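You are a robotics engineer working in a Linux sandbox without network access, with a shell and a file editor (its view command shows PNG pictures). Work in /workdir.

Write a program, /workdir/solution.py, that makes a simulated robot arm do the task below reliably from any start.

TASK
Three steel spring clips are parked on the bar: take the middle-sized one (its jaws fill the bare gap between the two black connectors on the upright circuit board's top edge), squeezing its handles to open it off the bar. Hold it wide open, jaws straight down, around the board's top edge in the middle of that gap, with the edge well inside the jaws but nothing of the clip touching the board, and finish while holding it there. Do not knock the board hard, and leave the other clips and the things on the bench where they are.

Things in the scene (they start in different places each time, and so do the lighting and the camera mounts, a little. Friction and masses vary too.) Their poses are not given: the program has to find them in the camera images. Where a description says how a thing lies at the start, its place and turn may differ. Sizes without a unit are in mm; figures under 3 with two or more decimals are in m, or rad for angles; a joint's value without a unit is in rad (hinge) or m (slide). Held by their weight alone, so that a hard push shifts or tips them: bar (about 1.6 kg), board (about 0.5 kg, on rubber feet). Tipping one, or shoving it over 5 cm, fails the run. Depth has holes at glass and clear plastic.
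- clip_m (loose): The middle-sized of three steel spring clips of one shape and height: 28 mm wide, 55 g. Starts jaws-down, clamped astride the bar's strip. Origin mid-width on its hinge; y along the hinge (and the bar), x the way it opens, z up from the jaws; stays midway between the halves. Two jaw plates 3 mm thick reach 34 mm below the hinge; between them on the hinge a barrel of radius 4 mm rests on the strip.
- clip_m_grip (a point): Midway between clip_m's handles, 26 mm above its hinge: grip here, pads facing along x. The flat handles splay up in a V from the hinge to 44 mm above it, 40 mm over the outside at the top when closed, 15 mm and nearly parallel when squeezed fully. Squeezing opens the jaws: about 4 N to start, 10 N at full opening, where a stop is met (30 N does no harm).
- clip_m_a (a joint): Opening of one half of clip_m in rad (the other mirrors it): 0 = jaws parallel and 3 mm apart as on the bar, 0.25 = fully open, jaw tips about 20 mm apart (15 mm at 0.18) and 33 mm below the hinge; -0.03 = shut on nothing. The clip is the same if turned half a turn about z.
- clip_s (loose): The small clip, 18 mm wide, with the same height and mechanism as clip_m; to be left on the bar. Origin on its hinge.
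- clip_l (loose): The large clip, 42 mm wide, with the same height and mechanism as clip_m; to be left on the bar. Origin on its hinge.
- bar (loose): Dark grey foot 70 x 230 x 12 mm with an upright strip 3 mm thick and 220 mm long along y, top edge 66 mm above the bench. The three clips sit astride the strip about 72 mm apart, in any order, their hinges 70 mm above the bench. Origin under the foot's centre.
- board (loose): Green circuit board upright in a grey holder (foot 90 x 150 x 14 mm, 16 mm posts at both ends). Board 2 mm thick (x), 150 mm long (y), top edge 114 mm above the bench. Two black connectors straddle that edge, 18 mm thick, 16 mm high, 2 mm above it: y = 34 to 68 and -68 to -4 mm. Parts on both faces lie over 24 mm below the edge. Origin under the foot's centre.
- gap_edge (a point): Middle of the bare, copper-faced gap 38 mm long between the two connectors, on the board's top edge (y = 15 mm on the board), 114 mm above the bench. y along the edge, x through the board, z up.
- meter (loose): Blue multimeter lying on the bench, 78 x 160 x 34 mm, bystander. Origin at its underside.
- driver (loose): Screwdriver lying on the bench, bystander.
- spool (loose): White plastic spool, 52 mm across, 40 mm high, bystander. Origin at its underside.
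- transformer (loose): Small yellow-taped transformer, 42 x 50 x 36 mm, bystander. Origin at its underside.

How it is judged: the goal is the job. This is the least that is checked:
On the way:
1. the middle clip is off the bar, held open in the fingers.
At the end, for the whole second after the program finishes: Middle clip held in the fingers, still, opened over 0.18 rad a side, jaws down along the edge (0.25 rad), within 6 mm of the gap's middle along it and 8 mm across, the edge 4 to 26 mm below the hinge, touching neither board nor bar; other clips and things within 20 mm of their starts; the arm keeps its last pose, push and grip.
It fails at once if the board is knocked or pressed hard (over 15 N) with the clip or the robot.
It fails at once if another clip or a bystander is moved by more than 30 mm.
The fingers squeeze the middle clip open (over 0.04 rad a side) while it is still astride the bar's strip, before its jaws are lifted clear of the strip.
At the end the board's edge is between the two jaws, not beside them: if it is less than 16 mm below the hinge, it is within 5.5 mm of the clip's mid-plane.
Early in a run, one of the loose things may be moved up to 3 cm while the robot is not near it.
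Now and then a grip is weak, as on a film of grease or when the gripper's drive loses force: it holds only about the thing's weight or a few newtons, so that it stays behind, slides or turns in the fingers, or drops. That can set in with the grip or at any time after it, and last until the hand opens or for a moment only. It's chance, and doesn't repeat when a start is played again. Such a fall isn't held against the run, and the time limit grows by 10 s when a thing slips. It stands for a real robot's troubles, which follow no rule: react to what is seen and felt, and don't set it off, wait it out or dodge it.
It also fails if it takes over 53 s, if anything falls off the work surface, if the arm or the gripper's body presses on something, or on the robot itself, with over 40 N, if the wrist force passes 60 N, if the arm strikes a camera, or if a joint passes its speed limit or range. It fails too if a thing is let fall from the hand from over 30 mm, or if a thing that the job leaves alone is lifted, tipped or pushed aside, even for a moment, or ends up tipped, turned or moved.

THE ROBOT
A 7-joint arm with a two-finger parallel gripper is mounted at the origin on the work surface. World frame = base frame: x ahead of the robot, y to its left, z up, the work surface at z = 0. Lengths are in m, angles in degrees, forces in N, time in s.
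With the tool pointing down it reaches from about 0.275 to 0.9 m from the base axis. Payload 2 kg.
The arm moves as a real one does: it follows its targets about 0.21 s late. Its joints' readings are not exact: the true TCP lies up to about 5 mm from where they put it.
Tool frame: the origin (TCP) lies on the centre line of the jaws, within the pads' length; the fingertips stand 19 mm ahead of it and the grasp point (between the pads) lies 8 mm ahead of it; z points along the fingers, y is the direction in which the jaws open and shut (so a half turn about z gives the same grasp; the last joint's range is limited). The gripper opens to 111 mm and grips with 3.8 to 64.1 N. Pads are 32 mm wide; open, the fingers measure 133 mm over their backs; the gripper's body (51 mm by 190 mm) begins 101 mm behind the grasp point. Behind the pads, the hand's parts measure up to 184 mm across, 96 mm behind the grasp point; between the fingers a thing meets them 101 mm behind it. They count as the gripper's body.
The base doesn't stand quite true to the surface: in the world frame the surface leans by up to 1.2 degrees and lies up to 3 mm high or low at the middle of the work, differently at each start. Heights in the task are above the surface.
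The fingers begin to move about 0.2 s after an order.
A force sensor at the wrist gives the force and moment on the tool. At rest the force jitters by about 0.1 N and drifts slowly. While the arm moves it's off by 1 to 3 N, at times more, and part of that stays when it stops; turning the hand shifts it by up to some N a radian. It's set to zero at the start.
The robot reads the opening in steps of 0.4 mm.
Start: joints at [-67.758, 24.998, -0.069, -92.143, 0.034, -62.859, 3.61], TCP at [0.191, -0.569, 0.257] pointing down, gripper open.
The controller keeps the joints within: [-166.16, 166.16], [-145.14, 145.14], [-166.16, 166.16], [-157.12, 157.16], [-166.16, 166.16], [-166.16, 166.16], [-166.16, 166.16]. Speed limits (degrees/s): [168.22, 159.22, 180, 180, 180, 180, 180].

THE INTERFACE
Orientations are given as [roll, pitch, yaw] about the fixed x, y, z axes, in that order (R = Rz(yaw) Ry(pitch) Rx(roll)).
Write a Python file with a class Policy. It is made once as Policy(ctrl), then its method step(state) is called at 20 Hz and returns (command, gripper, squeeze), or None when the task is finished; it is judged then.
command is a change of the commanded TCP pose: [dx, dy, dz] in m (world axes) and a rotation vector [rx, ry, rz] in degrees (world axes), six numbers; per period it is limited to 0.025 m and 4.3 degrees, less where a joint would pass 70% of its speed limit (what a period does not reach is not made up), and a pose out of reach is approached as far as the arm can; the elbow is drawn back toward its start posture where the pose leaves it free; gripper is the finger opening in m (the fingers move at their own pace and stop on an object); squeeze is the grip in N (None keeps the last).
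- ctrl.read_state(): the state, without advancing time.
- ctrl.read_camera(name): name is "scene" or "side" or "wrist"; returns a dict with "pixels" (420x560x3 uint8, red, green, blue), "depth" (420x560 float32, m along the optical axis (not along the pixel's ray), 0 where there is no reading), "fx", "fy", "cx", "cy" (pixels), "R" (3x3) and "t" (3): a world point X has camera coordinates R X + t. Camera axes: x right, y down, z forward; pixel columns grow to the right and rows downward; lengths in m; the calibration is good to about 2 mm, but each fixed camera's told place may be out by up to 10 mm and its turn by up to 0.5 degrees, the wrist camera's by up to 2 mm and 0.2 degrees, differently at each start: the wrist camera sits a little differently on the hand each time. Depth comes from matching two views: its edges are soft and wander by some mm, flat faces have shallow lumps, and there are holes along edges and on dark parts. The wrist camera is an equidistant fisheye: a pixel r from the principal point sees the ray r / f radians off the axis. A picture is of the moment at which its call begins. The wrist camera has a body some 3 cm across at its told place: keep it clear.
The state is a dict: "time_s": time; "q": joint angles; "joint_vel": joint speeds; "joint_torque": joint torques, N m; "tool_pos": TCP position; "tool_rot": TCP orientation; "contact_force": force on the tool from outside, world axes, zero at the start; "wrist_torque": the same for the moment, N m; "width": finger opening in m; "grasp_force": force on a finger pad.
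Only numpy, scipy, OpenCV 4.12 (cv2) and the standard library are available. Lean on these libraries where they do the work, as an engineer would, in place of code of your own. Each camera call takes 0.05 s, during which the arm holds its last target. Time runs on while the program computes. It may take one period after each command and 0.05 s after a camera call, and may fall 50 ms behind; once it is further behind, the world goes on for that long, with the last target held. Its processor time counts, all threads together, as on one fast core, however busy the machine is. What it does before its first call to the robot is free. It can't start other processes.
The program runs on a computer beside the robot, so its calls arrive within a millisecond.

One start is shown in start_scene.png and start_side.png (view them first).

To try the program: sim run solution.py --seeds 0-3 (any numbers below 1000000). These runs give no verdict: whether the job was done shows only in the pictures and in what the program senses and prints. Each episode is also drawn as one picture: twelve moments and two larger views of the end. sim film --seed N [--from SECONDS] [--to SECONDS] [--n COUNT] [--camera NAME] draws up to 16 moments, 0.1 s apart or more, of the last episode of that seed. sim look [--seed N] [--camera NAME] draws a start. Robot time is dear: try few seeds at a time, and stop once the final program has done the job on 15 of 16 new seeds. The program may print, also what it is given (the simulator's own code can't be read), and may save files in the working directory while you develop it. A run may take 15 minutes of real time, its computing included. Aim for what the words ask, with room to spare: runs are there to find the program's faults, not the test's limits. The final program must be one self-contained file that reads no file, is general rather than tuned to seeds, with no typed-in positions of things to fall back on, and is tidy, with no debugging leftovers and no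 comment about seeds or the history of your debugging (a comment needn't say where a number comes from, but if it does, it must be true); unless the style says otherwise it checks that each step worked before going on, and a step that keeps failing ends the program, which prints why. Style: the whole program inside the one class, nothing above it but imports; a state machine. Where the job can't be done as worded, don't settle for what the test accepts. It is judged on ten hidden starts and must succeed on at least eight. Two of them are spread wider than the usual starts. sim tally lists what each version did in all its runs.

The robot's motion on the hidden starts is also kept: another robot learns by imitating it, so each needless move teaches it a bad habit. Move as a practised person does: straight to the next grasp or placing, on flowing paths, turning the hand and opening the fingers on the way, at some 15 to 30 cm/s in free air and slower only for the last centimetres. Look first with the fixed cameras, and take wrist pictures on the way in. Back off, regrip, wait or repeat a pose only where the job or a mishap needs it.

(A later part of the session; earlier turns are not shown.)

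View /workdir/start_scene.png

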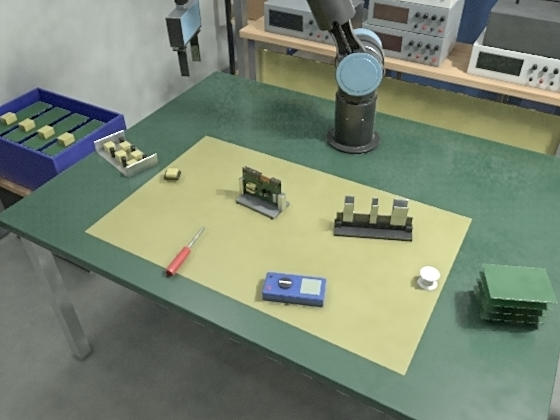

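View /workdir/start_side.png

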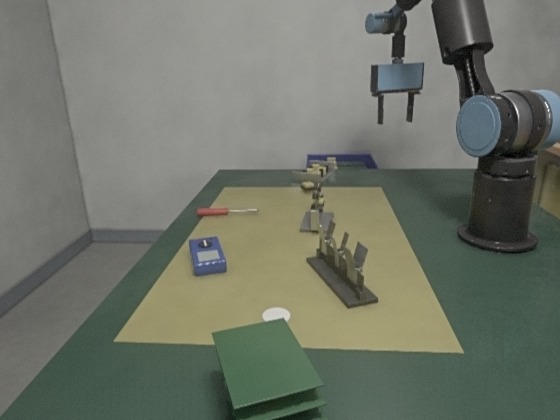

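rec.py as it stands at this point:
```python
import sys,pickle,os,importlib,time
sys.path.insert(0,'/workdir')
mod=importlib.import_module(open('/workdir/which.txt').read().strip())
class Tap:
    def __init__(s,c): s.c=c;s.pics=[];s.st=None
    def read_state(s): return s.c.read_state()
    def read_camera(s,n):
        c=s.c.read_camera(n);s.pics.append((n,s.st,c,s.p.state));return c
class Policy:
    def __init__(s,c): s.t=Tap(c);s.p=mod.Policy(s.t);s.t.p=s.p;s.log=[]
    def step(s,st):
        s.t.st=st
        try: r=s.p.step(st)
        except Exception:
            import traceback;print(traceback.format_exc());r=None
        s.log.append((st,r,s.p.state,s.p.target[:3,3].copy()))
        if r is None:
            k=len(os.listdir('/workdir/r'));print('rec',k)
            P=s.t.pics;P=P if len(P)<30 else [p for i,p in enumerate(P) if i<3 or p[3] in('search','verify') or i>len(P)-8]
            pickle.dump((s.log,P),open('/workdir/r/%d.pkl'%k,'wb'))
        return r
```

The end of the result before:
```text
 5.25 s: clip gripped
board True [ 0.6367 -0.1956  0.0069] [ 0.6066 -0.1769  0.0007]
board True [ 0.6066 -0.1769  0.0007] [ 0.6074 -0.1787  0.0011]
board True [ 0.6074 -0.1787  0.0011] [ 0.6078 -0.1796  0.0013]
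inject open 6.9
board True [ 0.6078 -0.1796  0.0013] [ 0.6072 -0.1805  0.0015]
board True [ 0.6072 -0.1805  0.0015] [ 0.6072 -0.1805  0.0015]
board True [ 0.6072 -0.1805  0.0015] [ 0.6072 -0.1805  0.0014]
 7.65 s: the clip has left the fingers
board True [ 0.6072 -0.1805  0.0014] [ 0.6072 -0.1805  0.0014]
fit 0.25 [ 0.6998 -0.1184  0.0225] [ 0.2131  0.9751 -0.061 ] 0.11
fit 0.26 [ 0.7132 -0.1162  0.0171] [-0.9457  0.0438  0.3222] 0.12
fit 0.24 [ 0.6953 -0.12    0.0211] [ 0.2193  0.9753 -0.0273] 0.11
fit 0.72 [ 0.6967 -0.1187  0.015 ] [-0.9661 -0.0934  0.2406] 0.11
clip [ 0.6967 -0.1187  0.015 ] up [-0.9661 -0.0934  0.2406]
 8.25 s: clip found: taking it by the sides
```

```bash
cd /workdir && cat inj.py | head -60; sim run rec.py --seeds 34 2>&1 | tail -30
```

```text
# test harness only: imitates weak grips by overriding the gripper orders
import sys,numpy as np
sys.path.insert(0,'/workdir')
import solution
MODE=open('/workdir/mode.txt').read().split()
class Policy(solution.Policy):
    t_f=None;over=False
    def step(s,st):
        r=super().step(st)
        if r is None or s.over: return r
        if MODE[0]=='skew':
            if s.state=='reach' and s.t_f is None:
                s.t_f=0;s.hold=s.hold@s.pose(solution.Rotation.from_euler('x',float(MODE[1]),degrees=True),[0,.004,-.009])
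            if s.state=='carry': print('true hold',s.hold[:3,3]);s.hold=s.handle_hold();s.over=True
            return r
        if MODE[0]=='slips':
            if s.state=='carry' and s.fixes==2: s.slips=3;s.over=True
            return r
        if MODE[0]=='atboard':
            if s.t_f is None and s.state!='verify': return r
            s.t_f=s.now
            if s.state=='verify': s.entered=s.now
            if r[1]>st['width']+.003 and st['width']>.044: s.over=True;return r
            return r[0],r[1],3.8
        c,w,f=r;m=MODE[0];a=float(MODE[1]) if len(MODE)>1 else 0
        if s.t_f is None:
            if (m=='weak0' and s.state=='squeeze') or (m!='weak0' and s.state=='carry' and s.now-s.entered>=a) or (a<0 and False): s.t_f=s.now;print('inject',m,s.now)
            else: return r
        if m in('weak0','weak'):
            if w>st['width']+.003 and st['width']>.044: s.over=True;return r
            return c,w,3.8
        if m=='blip':
            s.over=s.now-s.t_f>.4;return c,w,3.8
        if m=='open':
            s.over=s.now-s.t_f>float(MODE[2]);s.fake=True
            return c,.06,f
        return r
    def grip_failed(s):
        if MODE[0]=='open' and s.t_f is not None and s.failures['grip']==0 and s.width>.011: return False
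        return super().grip_failed()
seed 34: ran (29.29 s, 0.24 s of it while the program computed)
  peaks (forces smoothed over 0.04 s; joint_speed as a share of its limit): {'wrist_N': 15.5, 'joint_speed': 0.4}
  printed:
     5.25 s: clip gripped
    inject open 6.9
     7.65 s: the clip has left the fingers
     8.25 s: clip found: taking it by the sides
    12.19 s: clip gripped
    20.34 s: clip found: taking it by the handles
    24.29 s: clip gripped
    27.94 s: holding the clip open around the edge; off by 0.3 mm across, -0.6 mm along, -0.0 mm in height; contact 0.7 N
    rec 43
seed 34 drawn, picture: /workdir/pics/film_57_34.png
1 run
```

```bash
cd /workdir && md5sum solution.py && sim run solution.py --seeds 104-107 2>&1 | tail -40
```

View /workdir/pics/film_57_34.png

```text
a28153e23d1b9f20793c07772ab248f7  solution.py
seed 104: ran (10.15 s)
  peaks (forces smoothed over 0.04 s; joint_speed as a share of its limit): {'wrist_N': 14.53, 'joint_speed': 0.35}
  printed:
     5.30 s: clip gripped
     8.80 s: holding the clip open around the edge; off by -0.2 mm across, -0.2 mm along, 0.2 mm in height; contact 0.3 N
seed 105: ran (11.05 s)
  peaks (forces smoothed over 0.04 s; joint_speed as a share of its limit): {'wrist_N': 16.17, 'joint_speed': 0.21}
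  printed:
     5.70 s: clip gripped
     9.70 s: holding the clip open around the edge; off by 0.0 mm across, 0.1 mm along, 0.6 mm in height; contact 0.4 N
seed 106: ran (10.15 s)
  peaks (forces smoothed over 0.04 s; joint_speed as a share of its limit): {'wrist_N': 16.75, 'joint_speed': 0.34}
  printed:
     4.35 s: clip gripped
     8.80 s: holding the clip open around the edge; off by 0.1 mm across, 0.2 mm along, 0.4 mm in height; contact 0.2 N
seed 107: ran (10.35 s)
  peaks (forces smoothed over 0.04 s; joint_speed as a share of its limit): {'wrist_N': 15.46, 'joint_speed': 0.27}
  printed:
     5.10 s: clip gripped
     9.00 s: holding the clip open around the edge; off by -0.3 mm across, 0.2 mm along, 0.5 mm in height; contact 0.3 N
seed 104 drawn, picture: /workdir/pics/film_61_104.png
seed 105 drawn, picture: /workdir/pics/film_61_105.png
seed 106 drawn, picture: /workdir/pics/film_61_106.png
seed 107 drawn, picture: /workdir/pics/film_61_107.png
4 run
```

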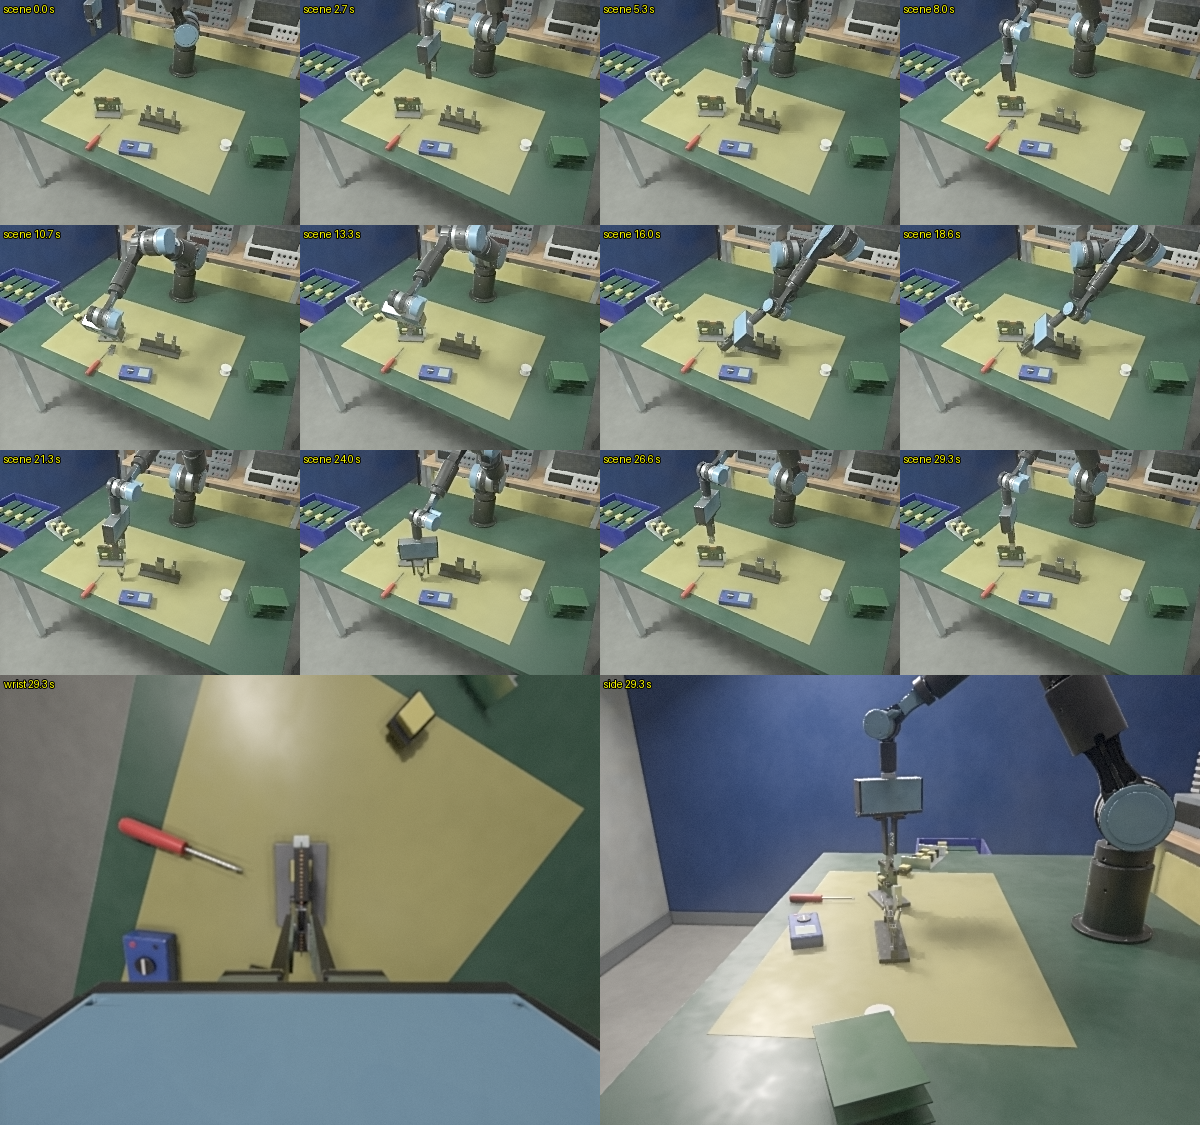

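```bash
cd /workdir && sim run solution.py --seeds 108-111 2>&1 | tail -40
```

View /workdir/pics/film_61_106.png

```text
seed 108: ran (10.05 s)
  peaks (forces smoothed over 0.04 s; joint_speed as a share of its limit): {'wrist_N': 15.18, 'joint_speed': 0.47}
  printed:
     5.05 s: clip gripped
     8.70 s: holding the clip open around the edge; off by -0.2 mm across, 0.0 mm along, 0.7 mm in height; contact 0.6 N
seed 109: ran (9.66 s, 0.06 s of it while the program computed)
  peaks (forces smoothed over 0.04 s; joint_speed as a share of its limit): {'wrist_N': 15.66, 'joint_speed': 0.33}
  printed:
     4.26 s: clip gripped
     8.31 s: holding the clip open around the edge; off by -0.0 mm across, 0.7 mm along, 0.3 mm in height; contact 0.2 N
seed 110: ran (9.55 s)
  peaks (forces smoothed over 0.04 s; joint_speed as a share of its limit): {'wrist_N': 14.46, 'joint_speed': 0.23}
  printed:
     4.65 s: clip gripped
     8.20 s: holding the clip open around the edge; off by 0.1 mm across, 0.2 mm along, 0.4 mm in height; contact 0.2 N
seed 111: ran (9.9 s)
  peaks (forces smoothed over 0.04 s; joint_speed as a share of its limit): {'wrist_N': 14.49, 'joint_speed': 0.32}
  printed:
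     5.15 s: clip gripped
     8.55 s: holding the clip open around the edge; off by -0.7 mm across, 0.2 mm along, 0.2 mm in height; contact 0.3 N
seed 108 drawn, picture: /workdir/pics/film_65_108.png
seed 109 drawn, picture: /workdir/pics/film_65_109.png
seed 110 drawn, picture: /workdir/pics/film_65_110.png
seed 111 drawn, picture: /workdir/pics/film_65_111.png
4 run
```

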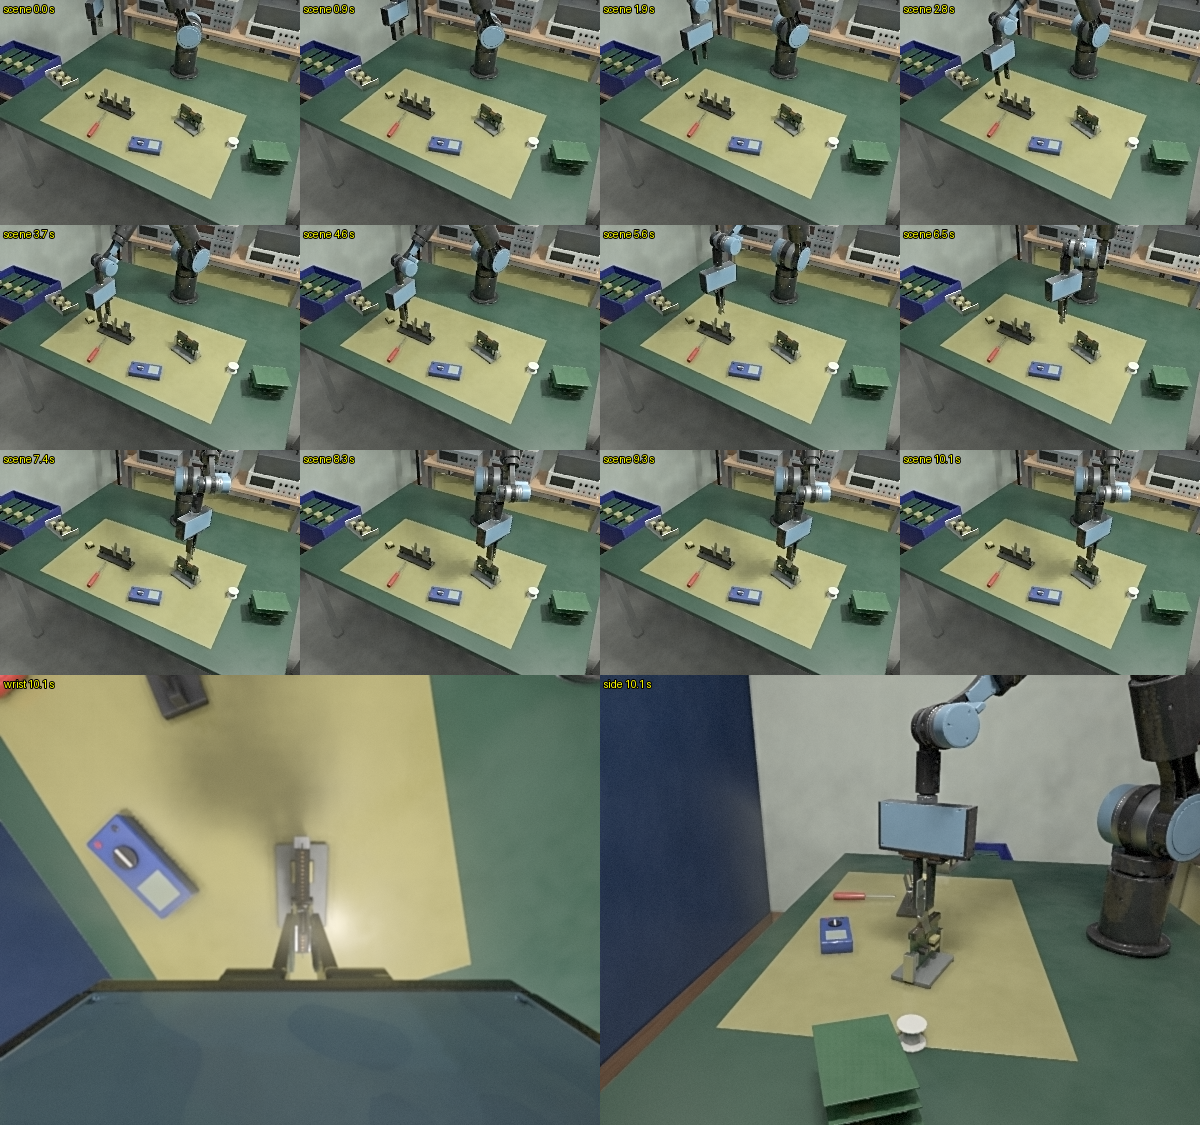

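```bash
cd /workdir && sim run solution.py --seeds 112-115 2>&1 | tail -40
```

```text
seed 112: ran (9.95 s)
  peaks (forces smoothed over 0.04 s; joint_speed as a share of its limit): {'wrist_N': 13.76, 'joint_speed': 0.28}
  printed:
     5.35 s: clip gripped
     8.60 s: holding the clip open around the edge; off by -0.3 mm across, -0.8 mm along, 0.1 mm in height; contact 0.2 N
seed 113: ran (9.1 s)
  peaks (forces smoothed over 0.04 s; joint_speed as a share of its limit): {'wrist_N': 17.17, 'joint_speed': 0.21}
  printed:
     4.75 s: clip gripped
     7.75 s: holding the clip open around the edge; off by 0.0 mm across, -0.8 mm along, 0.2 mm in height; contact 0.3 N
seed 114: ran (9.5 s)
  peaks (forces smoothed over 0.04 s; joint_speed as a share of its limit): {'wrist_N': 16.55, 'joint_speed': 0.21}
  printed:
     3.70 s: clip gripped
     8.15 s: holding the clip open around the edge; off by 0.6 mm across, 0.2 mm along, 0.0 mm in height; contact 0.2 N
seed 115: ran (9.85 s)
  peaks (forces smoothed over 0.04 s; joint_speed as a share of its limit): {'wrist_N': 14.59, 'joint_speed': 0.37}
  printed:
     4.20 s: clip gripped
     8.50 s: holding the clip open around the edge; off by 0.3 mm across, 0.4 mm along, 0.6 mm in height; contact 0.1 N
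seed 112 drawn, picture: /workdir/pics/film_69_112.png
seed 113 drawn, picture: /workdir/pics/film_69_113.png
seed 114 drawn, picture: /workdir/pics/film_69_114.png
seed 115 drawn, picture: /workdir/pics/film_69_115.png
4 run
```

```bash
cd /workdir && sim run solution.py --seeds 116-119 2>&1 | tail -40; md5sum solution.py
```

```text
seed 116: ran (11.2 s)
  peaks (forces smoothed over 0.04 s; joint_speed as a share of its limit): {'wrist_N': 15.83, 'joint_speed': 0.25}
  printed:
     5.60 s: clip gripped
     9.85 s: holding the clip open around the edge; off by 0.0 mm across, 0.5 mm along, 0.2 mm in height; contact 0.3 N
seed 117: ran (9.85 s)
  peaks (forces smoothed over 0.04 s; joint_speed as a share of its limit): {'wrist_N': 17.16, 'joint_speed': 0.16}
  printed:
     5.00 s: clip gripped
     8.50 s: holding the clip open around the edge; off by -0.4 mm across, -0.7 mm along, 0.5 mm in height; contact 0.1 N
seed 118: ran (11.35 s)
  peaks (forces smoothed over 0.04 s; joint_speed as a share of its limit): {'wrist_N': 16.54, 'joint_speed': 0.4}
  printed:
     5.30 s: clip gripped
    10.00 s: holding the clip open around the edge; off by 0.3 mm across, 0.3 mm along, 0.5 mm in height; contact 0.6 N
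seed 119: ran (10.6 s)
  peaks (forces smoothed over 0.04 s; joint_speed as a share of its limit): {'wrist_N': 17.56, 'joint_speed': 0.18}
  printed:
     5.40 s: clip gripped
     9.25 s: holding the clip open around the edge; off by 0.2 mm across, 0.1 mm along, 0.6 mm in height; contact 0.2 N
seed 116 drawn, picture: /workdir/pics/film_73_116.png
seed 117 drawn, picture: /workdir/pics/film_73_117.png
seed 118 drawn, picture: /workdir/pics/film_73_118.png
seed 119 drawn, picture: /workdir/pics/film_73_119.png
4 run
a28153e23d1b9f20793c07772ab248f7  solution.py
```

```bash
cd /workdir && python3 - <<'E'
import cv2,glob,numpy as np
A=[];B=[]
for s in range(104,120):
    im=cv2.imread(glob.glob(f'pics/film_*_{s}.png')[0])
    w=cv2.resize(im[820:990,235:370],None,fx=1.5,fy=1.5,interpolation=cv2.INTER_CUBIC)
    sd=cv2.resize(im[830:1030,760:1030],(344,255),interpolation=cv2.INTER_CUBIC)
    t=np.hstack([w,sd]);cv2.putText(t,str(s),(3,18),0,.7,(0,0,255),2);A.append(t)
    f=lambda x,y:cv2.resize(im[y+70:y+180,x+60:x+250],None,fx=2,fy=2,interpolation=cv2.INTER_CUBIC)
    t=np.hstack([f(0,0),f(900,450)]);cv2.putText(t,str(s),(3,18),0,.7,(0,0,255),2);B.append(t)
cv2.imwrite('m.png',np.vstack([np.hstack(A[i:i+4]) for i in range(0,16,4)]))
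cv2.imwrite('m2.png',np.vstack([np.hstack(B[i:i+2]) for i in range(0,16,2)]))
E
sim tally | tail -25; awk 'length>120' solution.py; grep -n -i -E 'seed|debug|open\(|pickle' solution.py; python3 -m pyflakes solution.py 2>&1 | head
```

View /workdir/m.png

View /workdir/m2.png

```text
version 1, dump.py: 8 runs, on seeds 0-7; peak wrist force 0 N, highest fall 0 mm, largest shift of a thing to be left alone 0 mm
version 2, ex.py: 1 runs, on seeds 0; peak wrist force 1 N, highest fall 0 mm, largest shift of a thing to be left alone 0 mm
version 3, rec.py: 11 runs, on seeds 0-10; peak wrist force 18 N, highest fall 0 mm, largest shift of a thing to be left alone 0 mm
version 4, rec.py: 19 runs, on seeds 11-20; peak wrist force 25 N, highest fall 113 mm, largest shift of a thing to be left alone 0 mm
version 5, rec.py: 14 runs, on seeds 21-24,30-34; peak wrist force 41 N, highest fall 111 mm, largest shift of a thing to be left alone 48 mm
version 6, solution.py: 4 runs, on seeds 100-103; peak wrist force 17 N, highest fall 0 mm, largest shift of a thing to be left alone 0 mm
version 7, solution.py as it stands: 16 runs, on seeds 104-119; peak wrist force 18 N, highest fall 0 mm, largest shift of a thing to be left alone 0 mm
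310:    def do_reopen(self):
```

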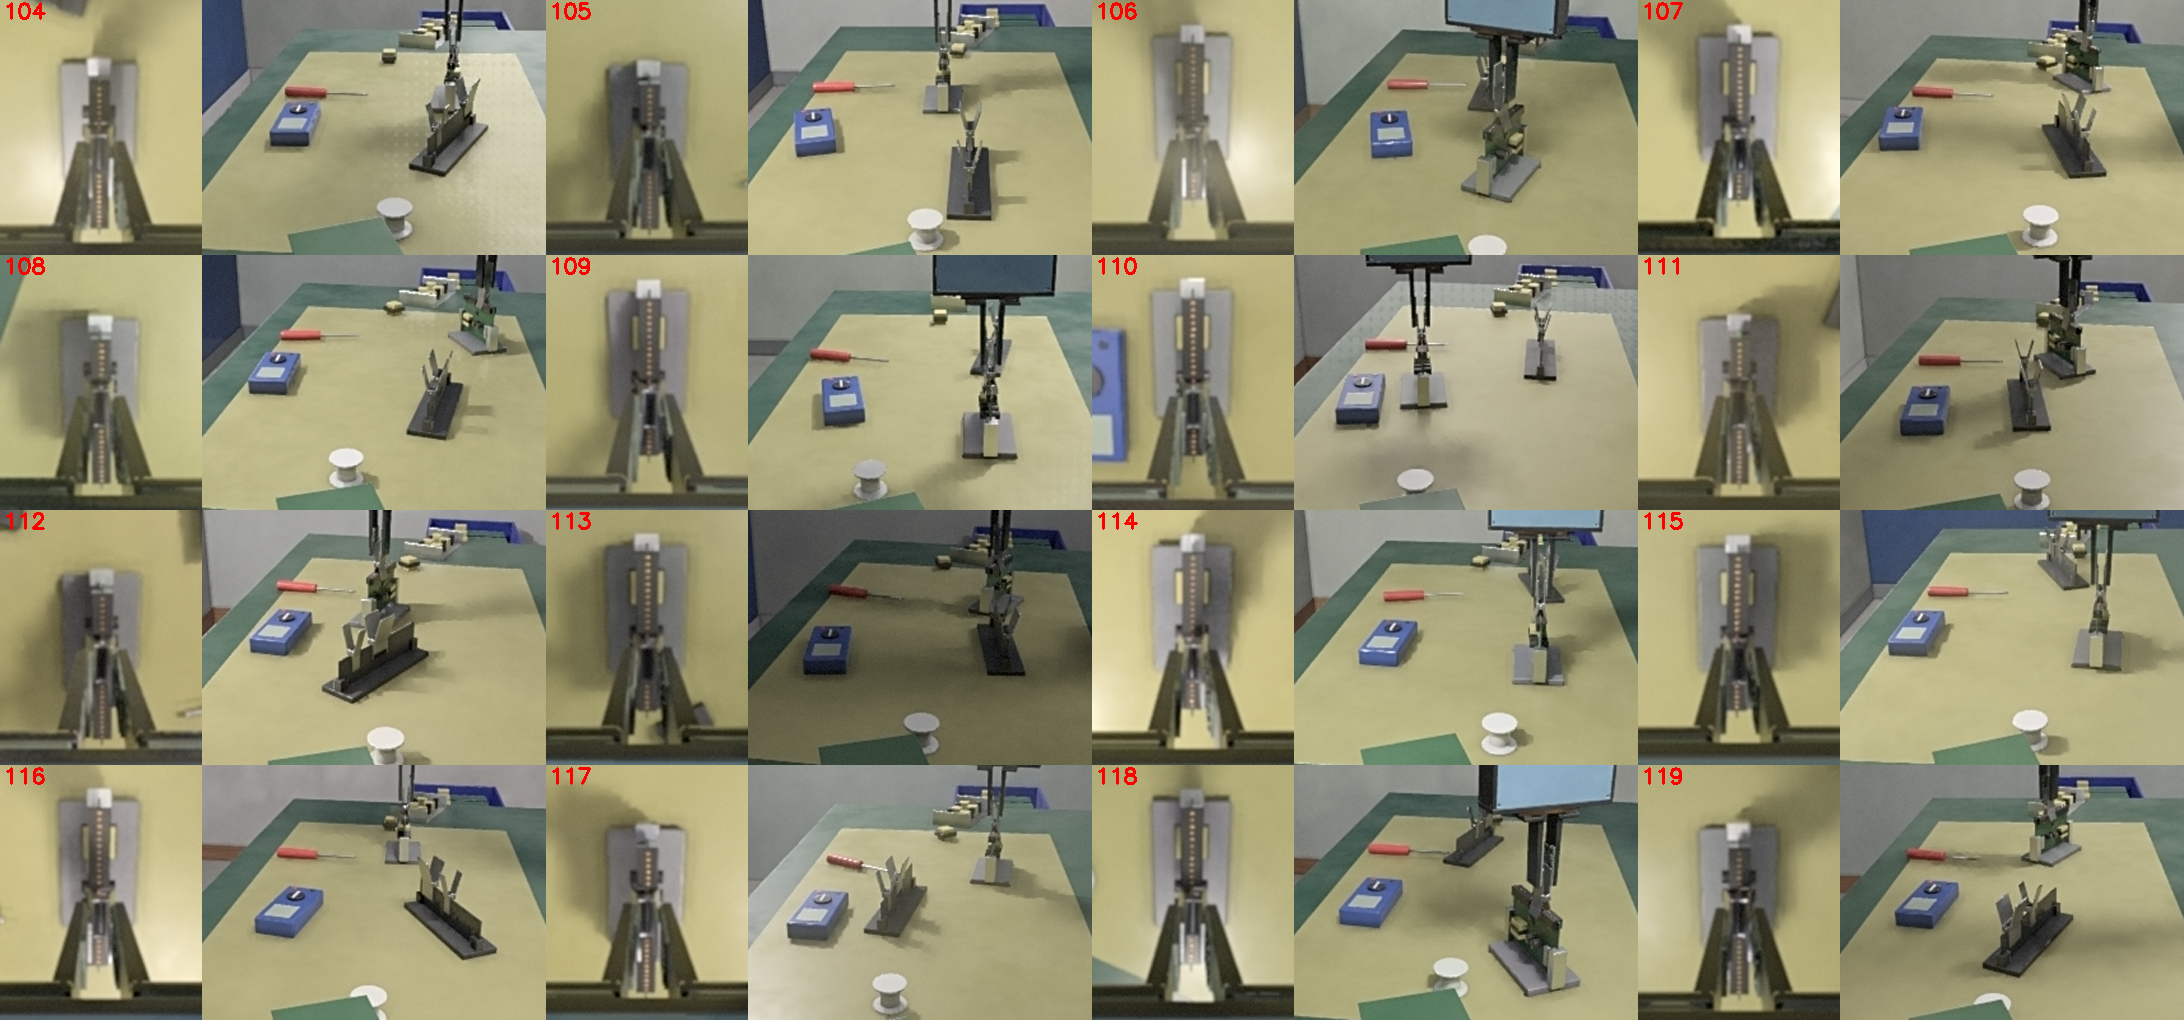

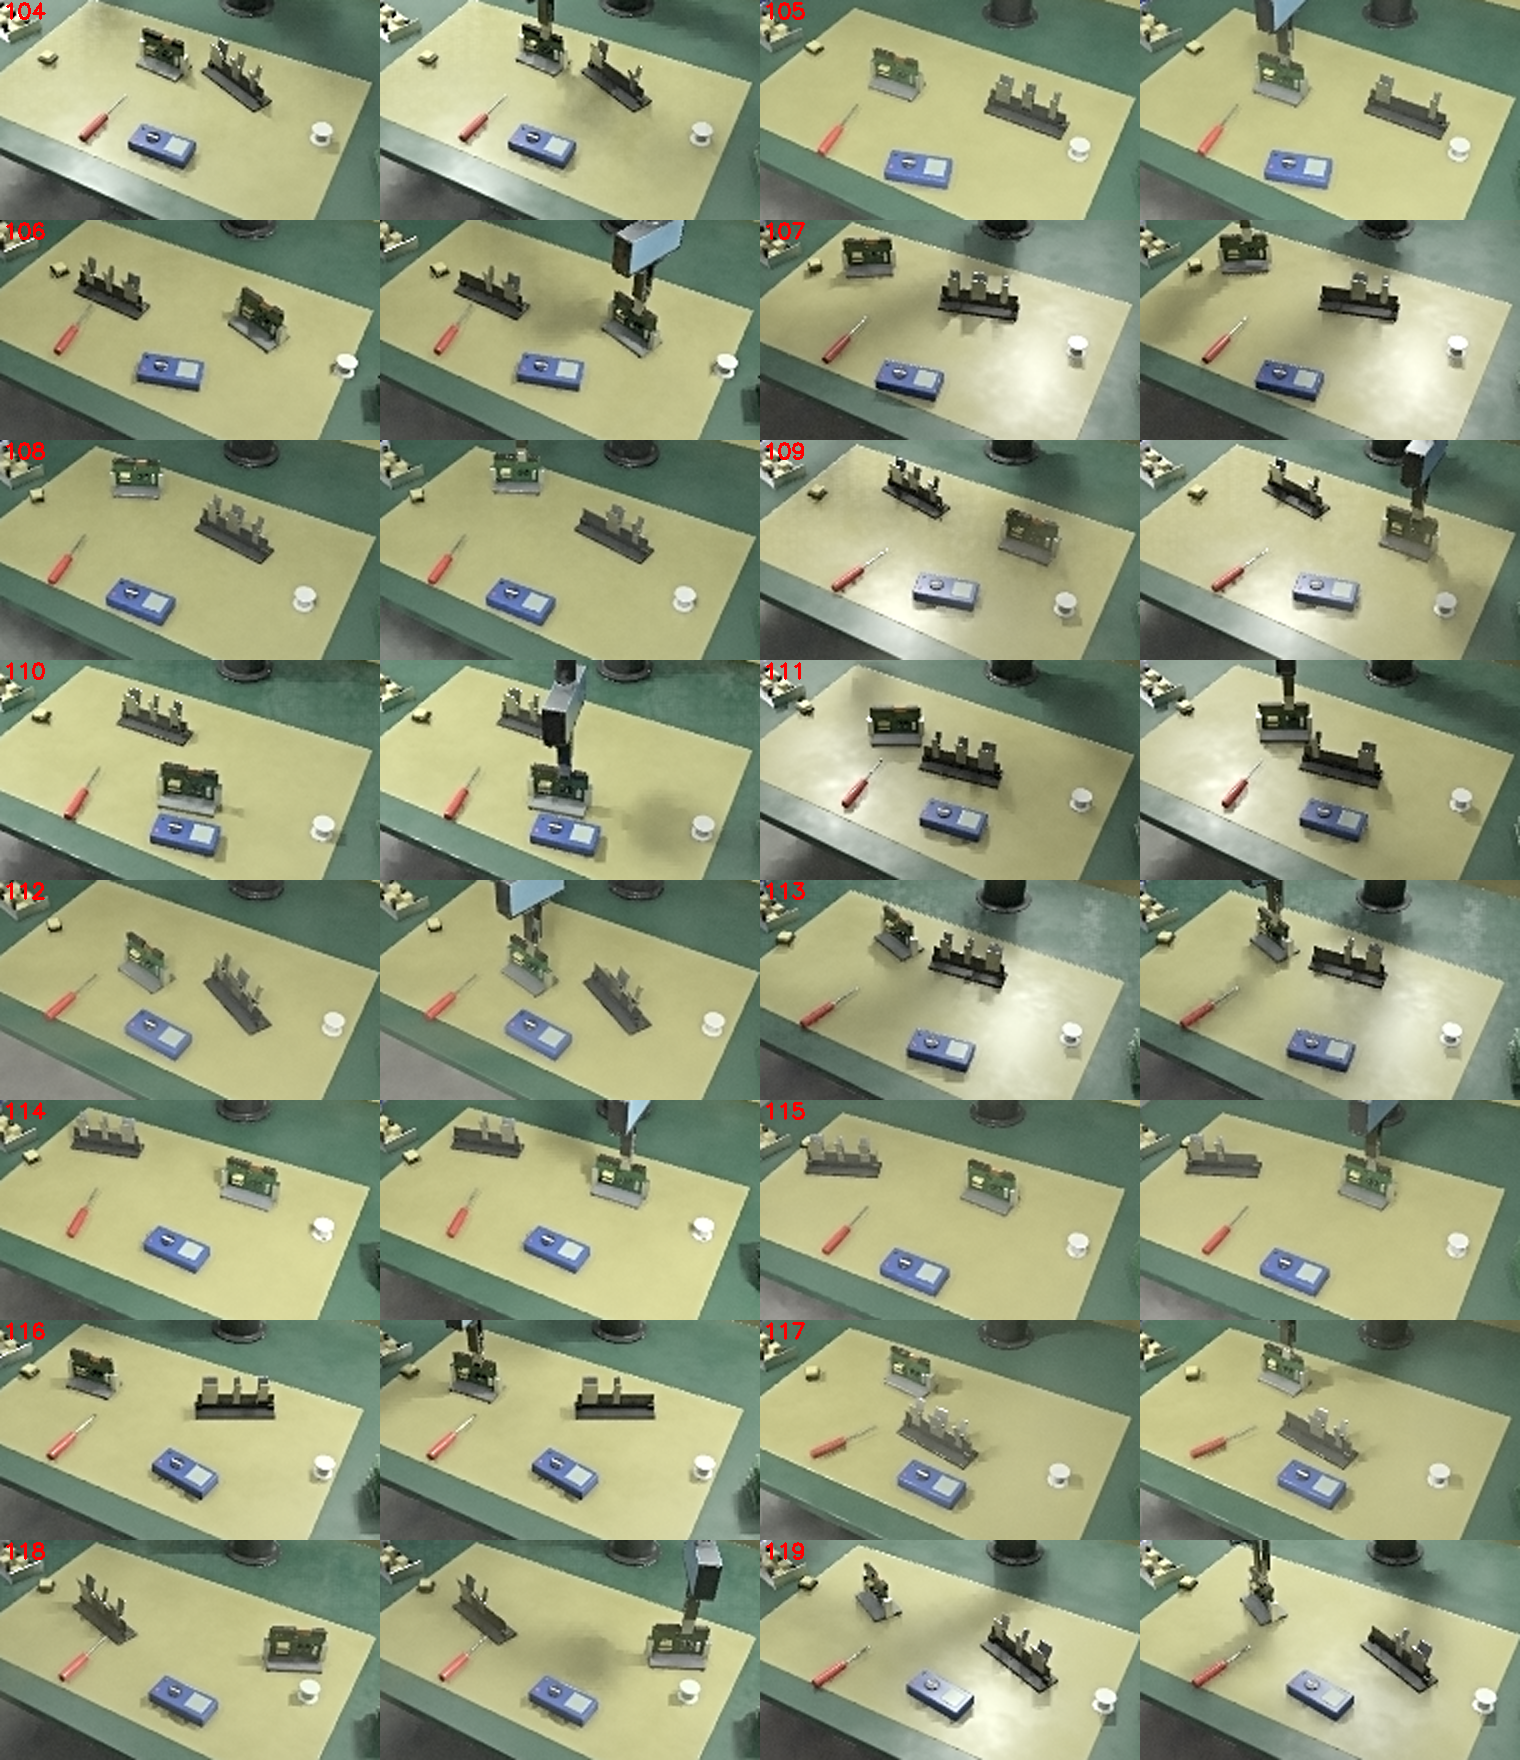

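```bash
cd /workdir && sim tally --help 2>&1 | head -20; ls -t pics | head -50; grep -rl -i "shift" /tmp/bash_jobs.$UID/*/stdout 2>/dev/null | head; grep -rh -A1 -E "^seed (2[1-4]|3[0-4]): " /tmp/bash_jobs.$UID/*/stdout 2>/dev/null | head -60
```

```text
usage: sim tally [-h] [program]

positional arguments:
  program

options:
  -h, --help  show this help message and exit
film_73_119.png
film_73_118.png
film_73_117.png
film_73_116.png
film_69_115.png
film_69_114.png
film_69_113.png
film_69_112.png
film_65_111.png
film_65_110.png
film_65_109.png
film_65_108.png
film_61_107.png
film_61_106.png
film_61_105.png
film_61_104.png
film_57_34.png
film_56_34.png
film_55_31.png
film_54_30.png
film_53_31.png
film_52_30.png
film_51_33.png
film_50_32.png
film_49_31.png
film_48_30.png
film_47_103.png
film_47_102.png
film_47_101.png
film_47_100.png
film_43_24.png
film_42_23.png
film_41_22.png
film_40_21.png
film_39_12.png
film_38_14.png
film_37_12.png
film_36_14.png
film_35_12.png
film_34_14.png
film_33_19.png
film_32_18.png
film_31_17.png
film_30_20.png
film_29_19.png
film_28_18.png
film_27_17.png
film_26_16.png
film_26_15.png
film_26_14.png
```

```bash
cd /workdir && python3 - <<'E'
import cv2,numpy as np
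B=[]
for n in '40_21 41_22 42_23 43_24 48_30 49_31 50_32 51_33 52_30 53_31 54_30 55_31 56_34 57_34'.split():
    im=cv2.imread(f'pics/film_{n}.png')
    f=lambda x,y:cv2.resize(im[y+70:y+180,x+60:x+250],None,fx=2,fy=2,interpolation=cv2.INTER_CUBIC)
    t=np.hstack([f(0,0),f(900,450)]);cv2.putText(t,n,(3,18),0,.7,(0,0,255),2);B.append(t)
cv2.imwrite('m2.png',np.vstack([np.hstack(B[i:i+2]) for i in range(0,14,2)]))
E
```

View /workdir/m2.png

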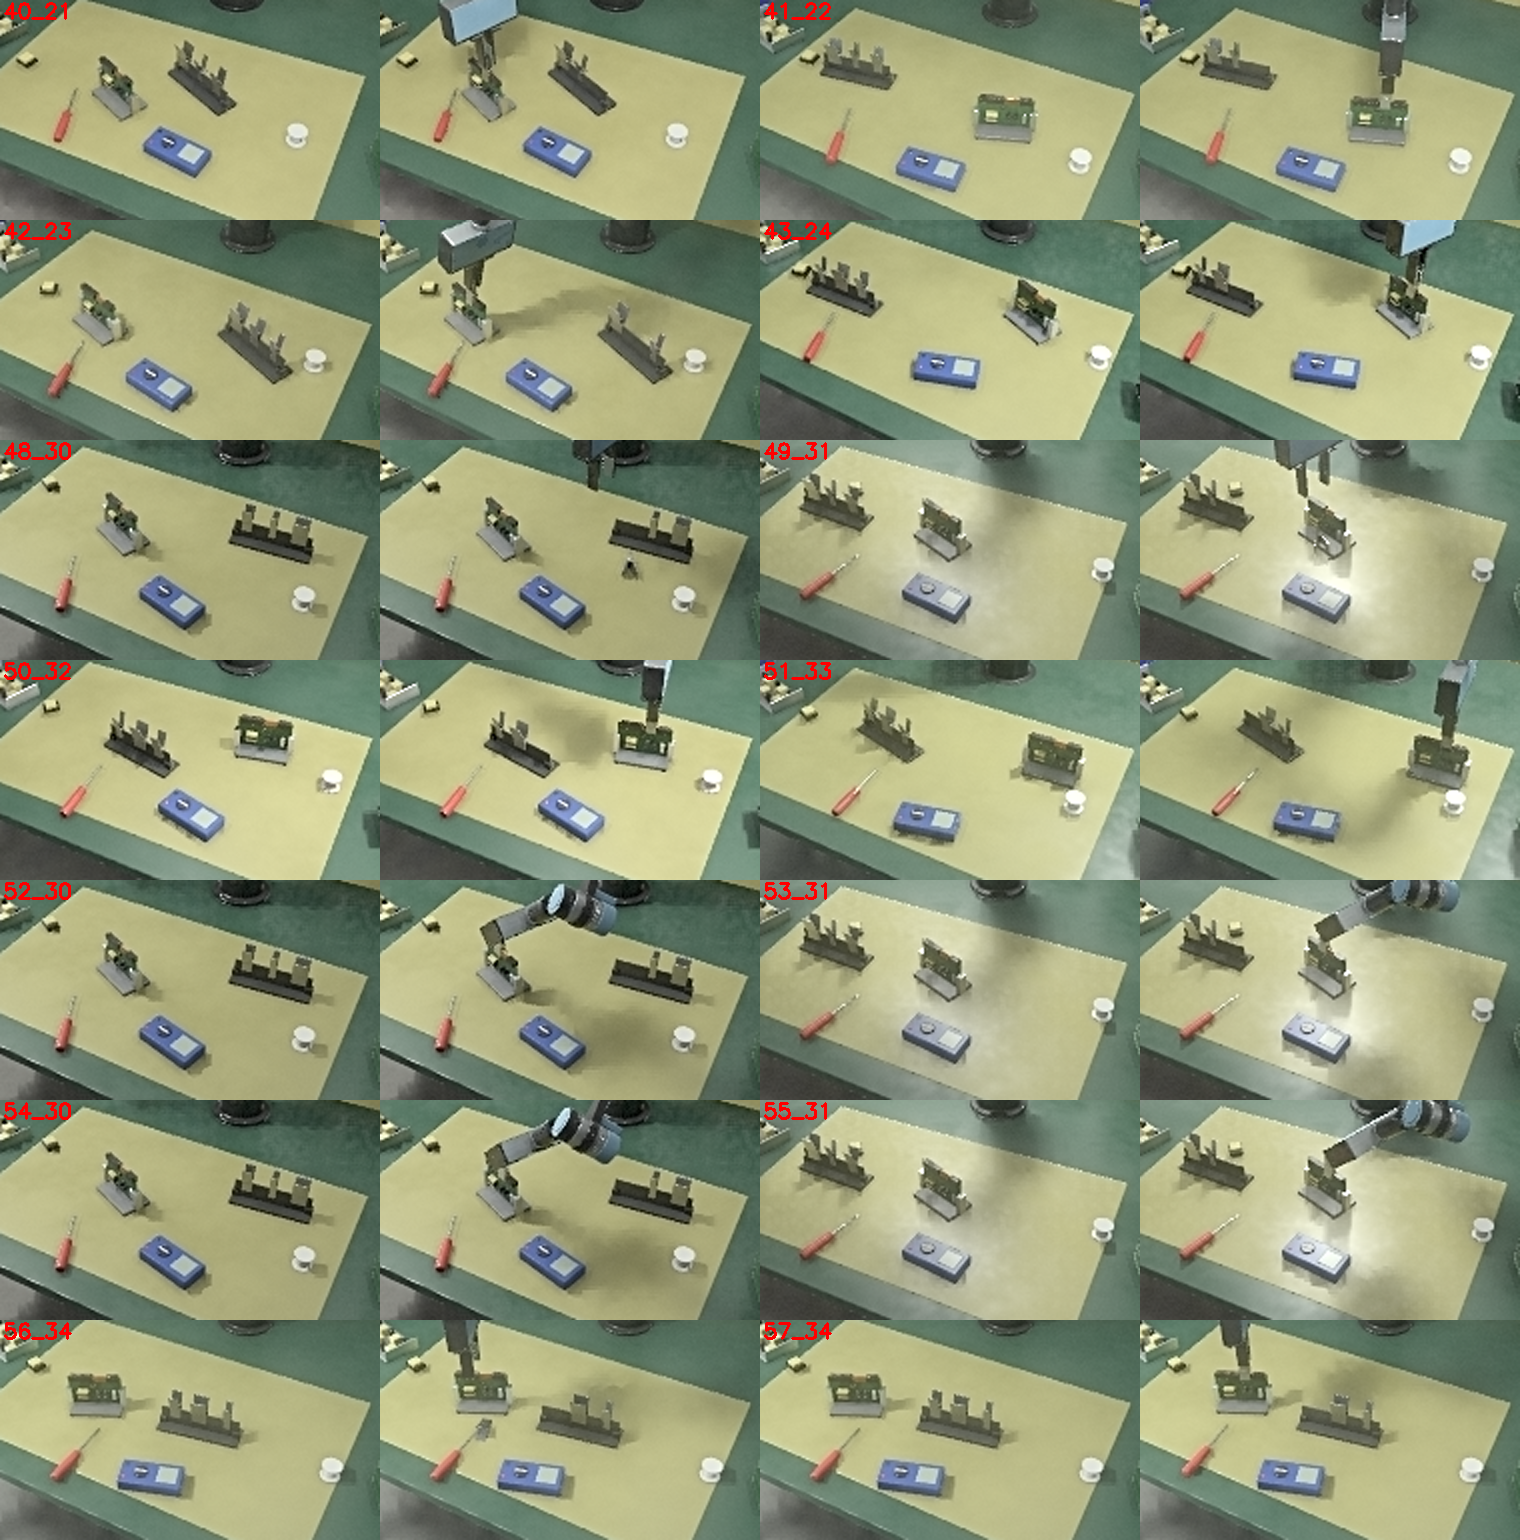

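```bash
cd /workdir && sim film --seed 34 --from 10.2 --to 13.6 --n 16 --camera wrist 2>&1 | tail -2
```

```text
picture: /workdir/pics/part_0_34.png
```

View /workdir/pics/part_0_34.png

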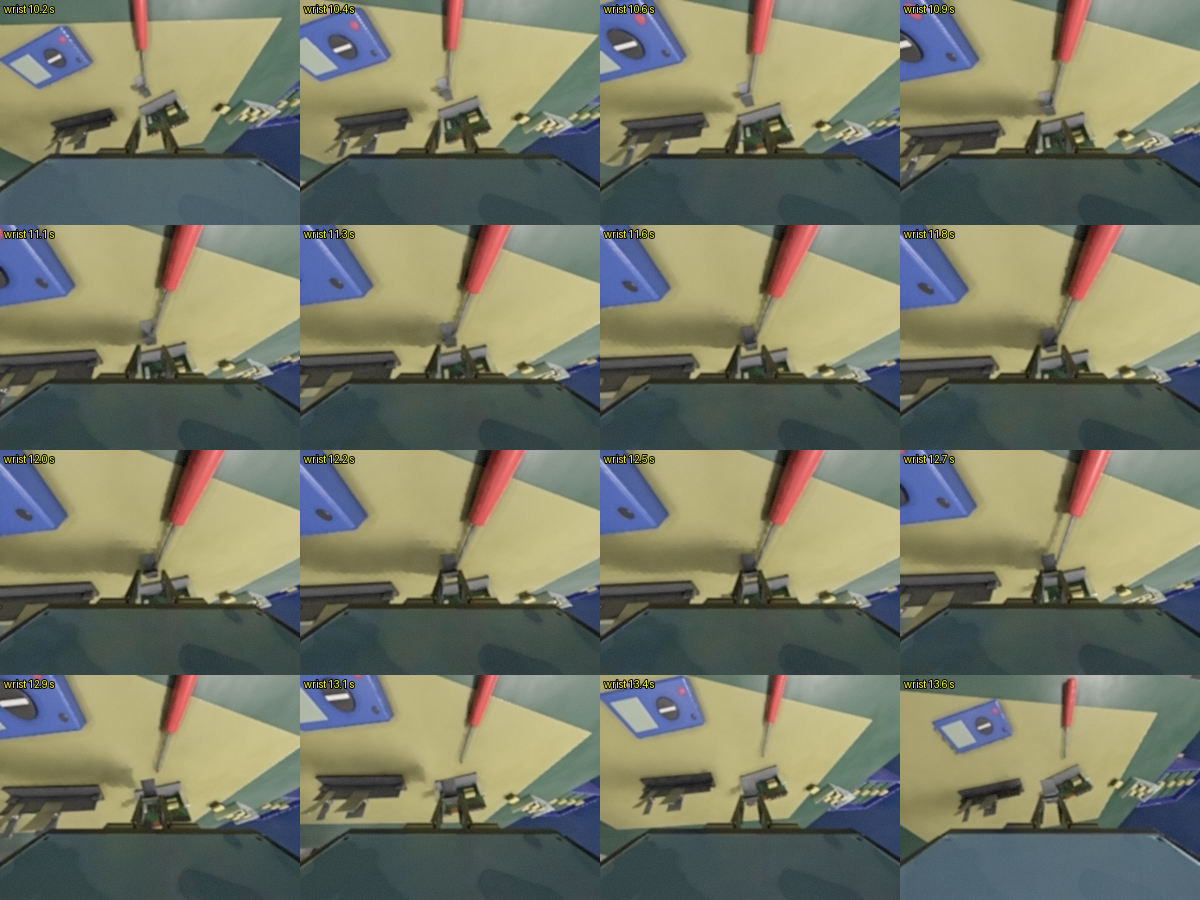

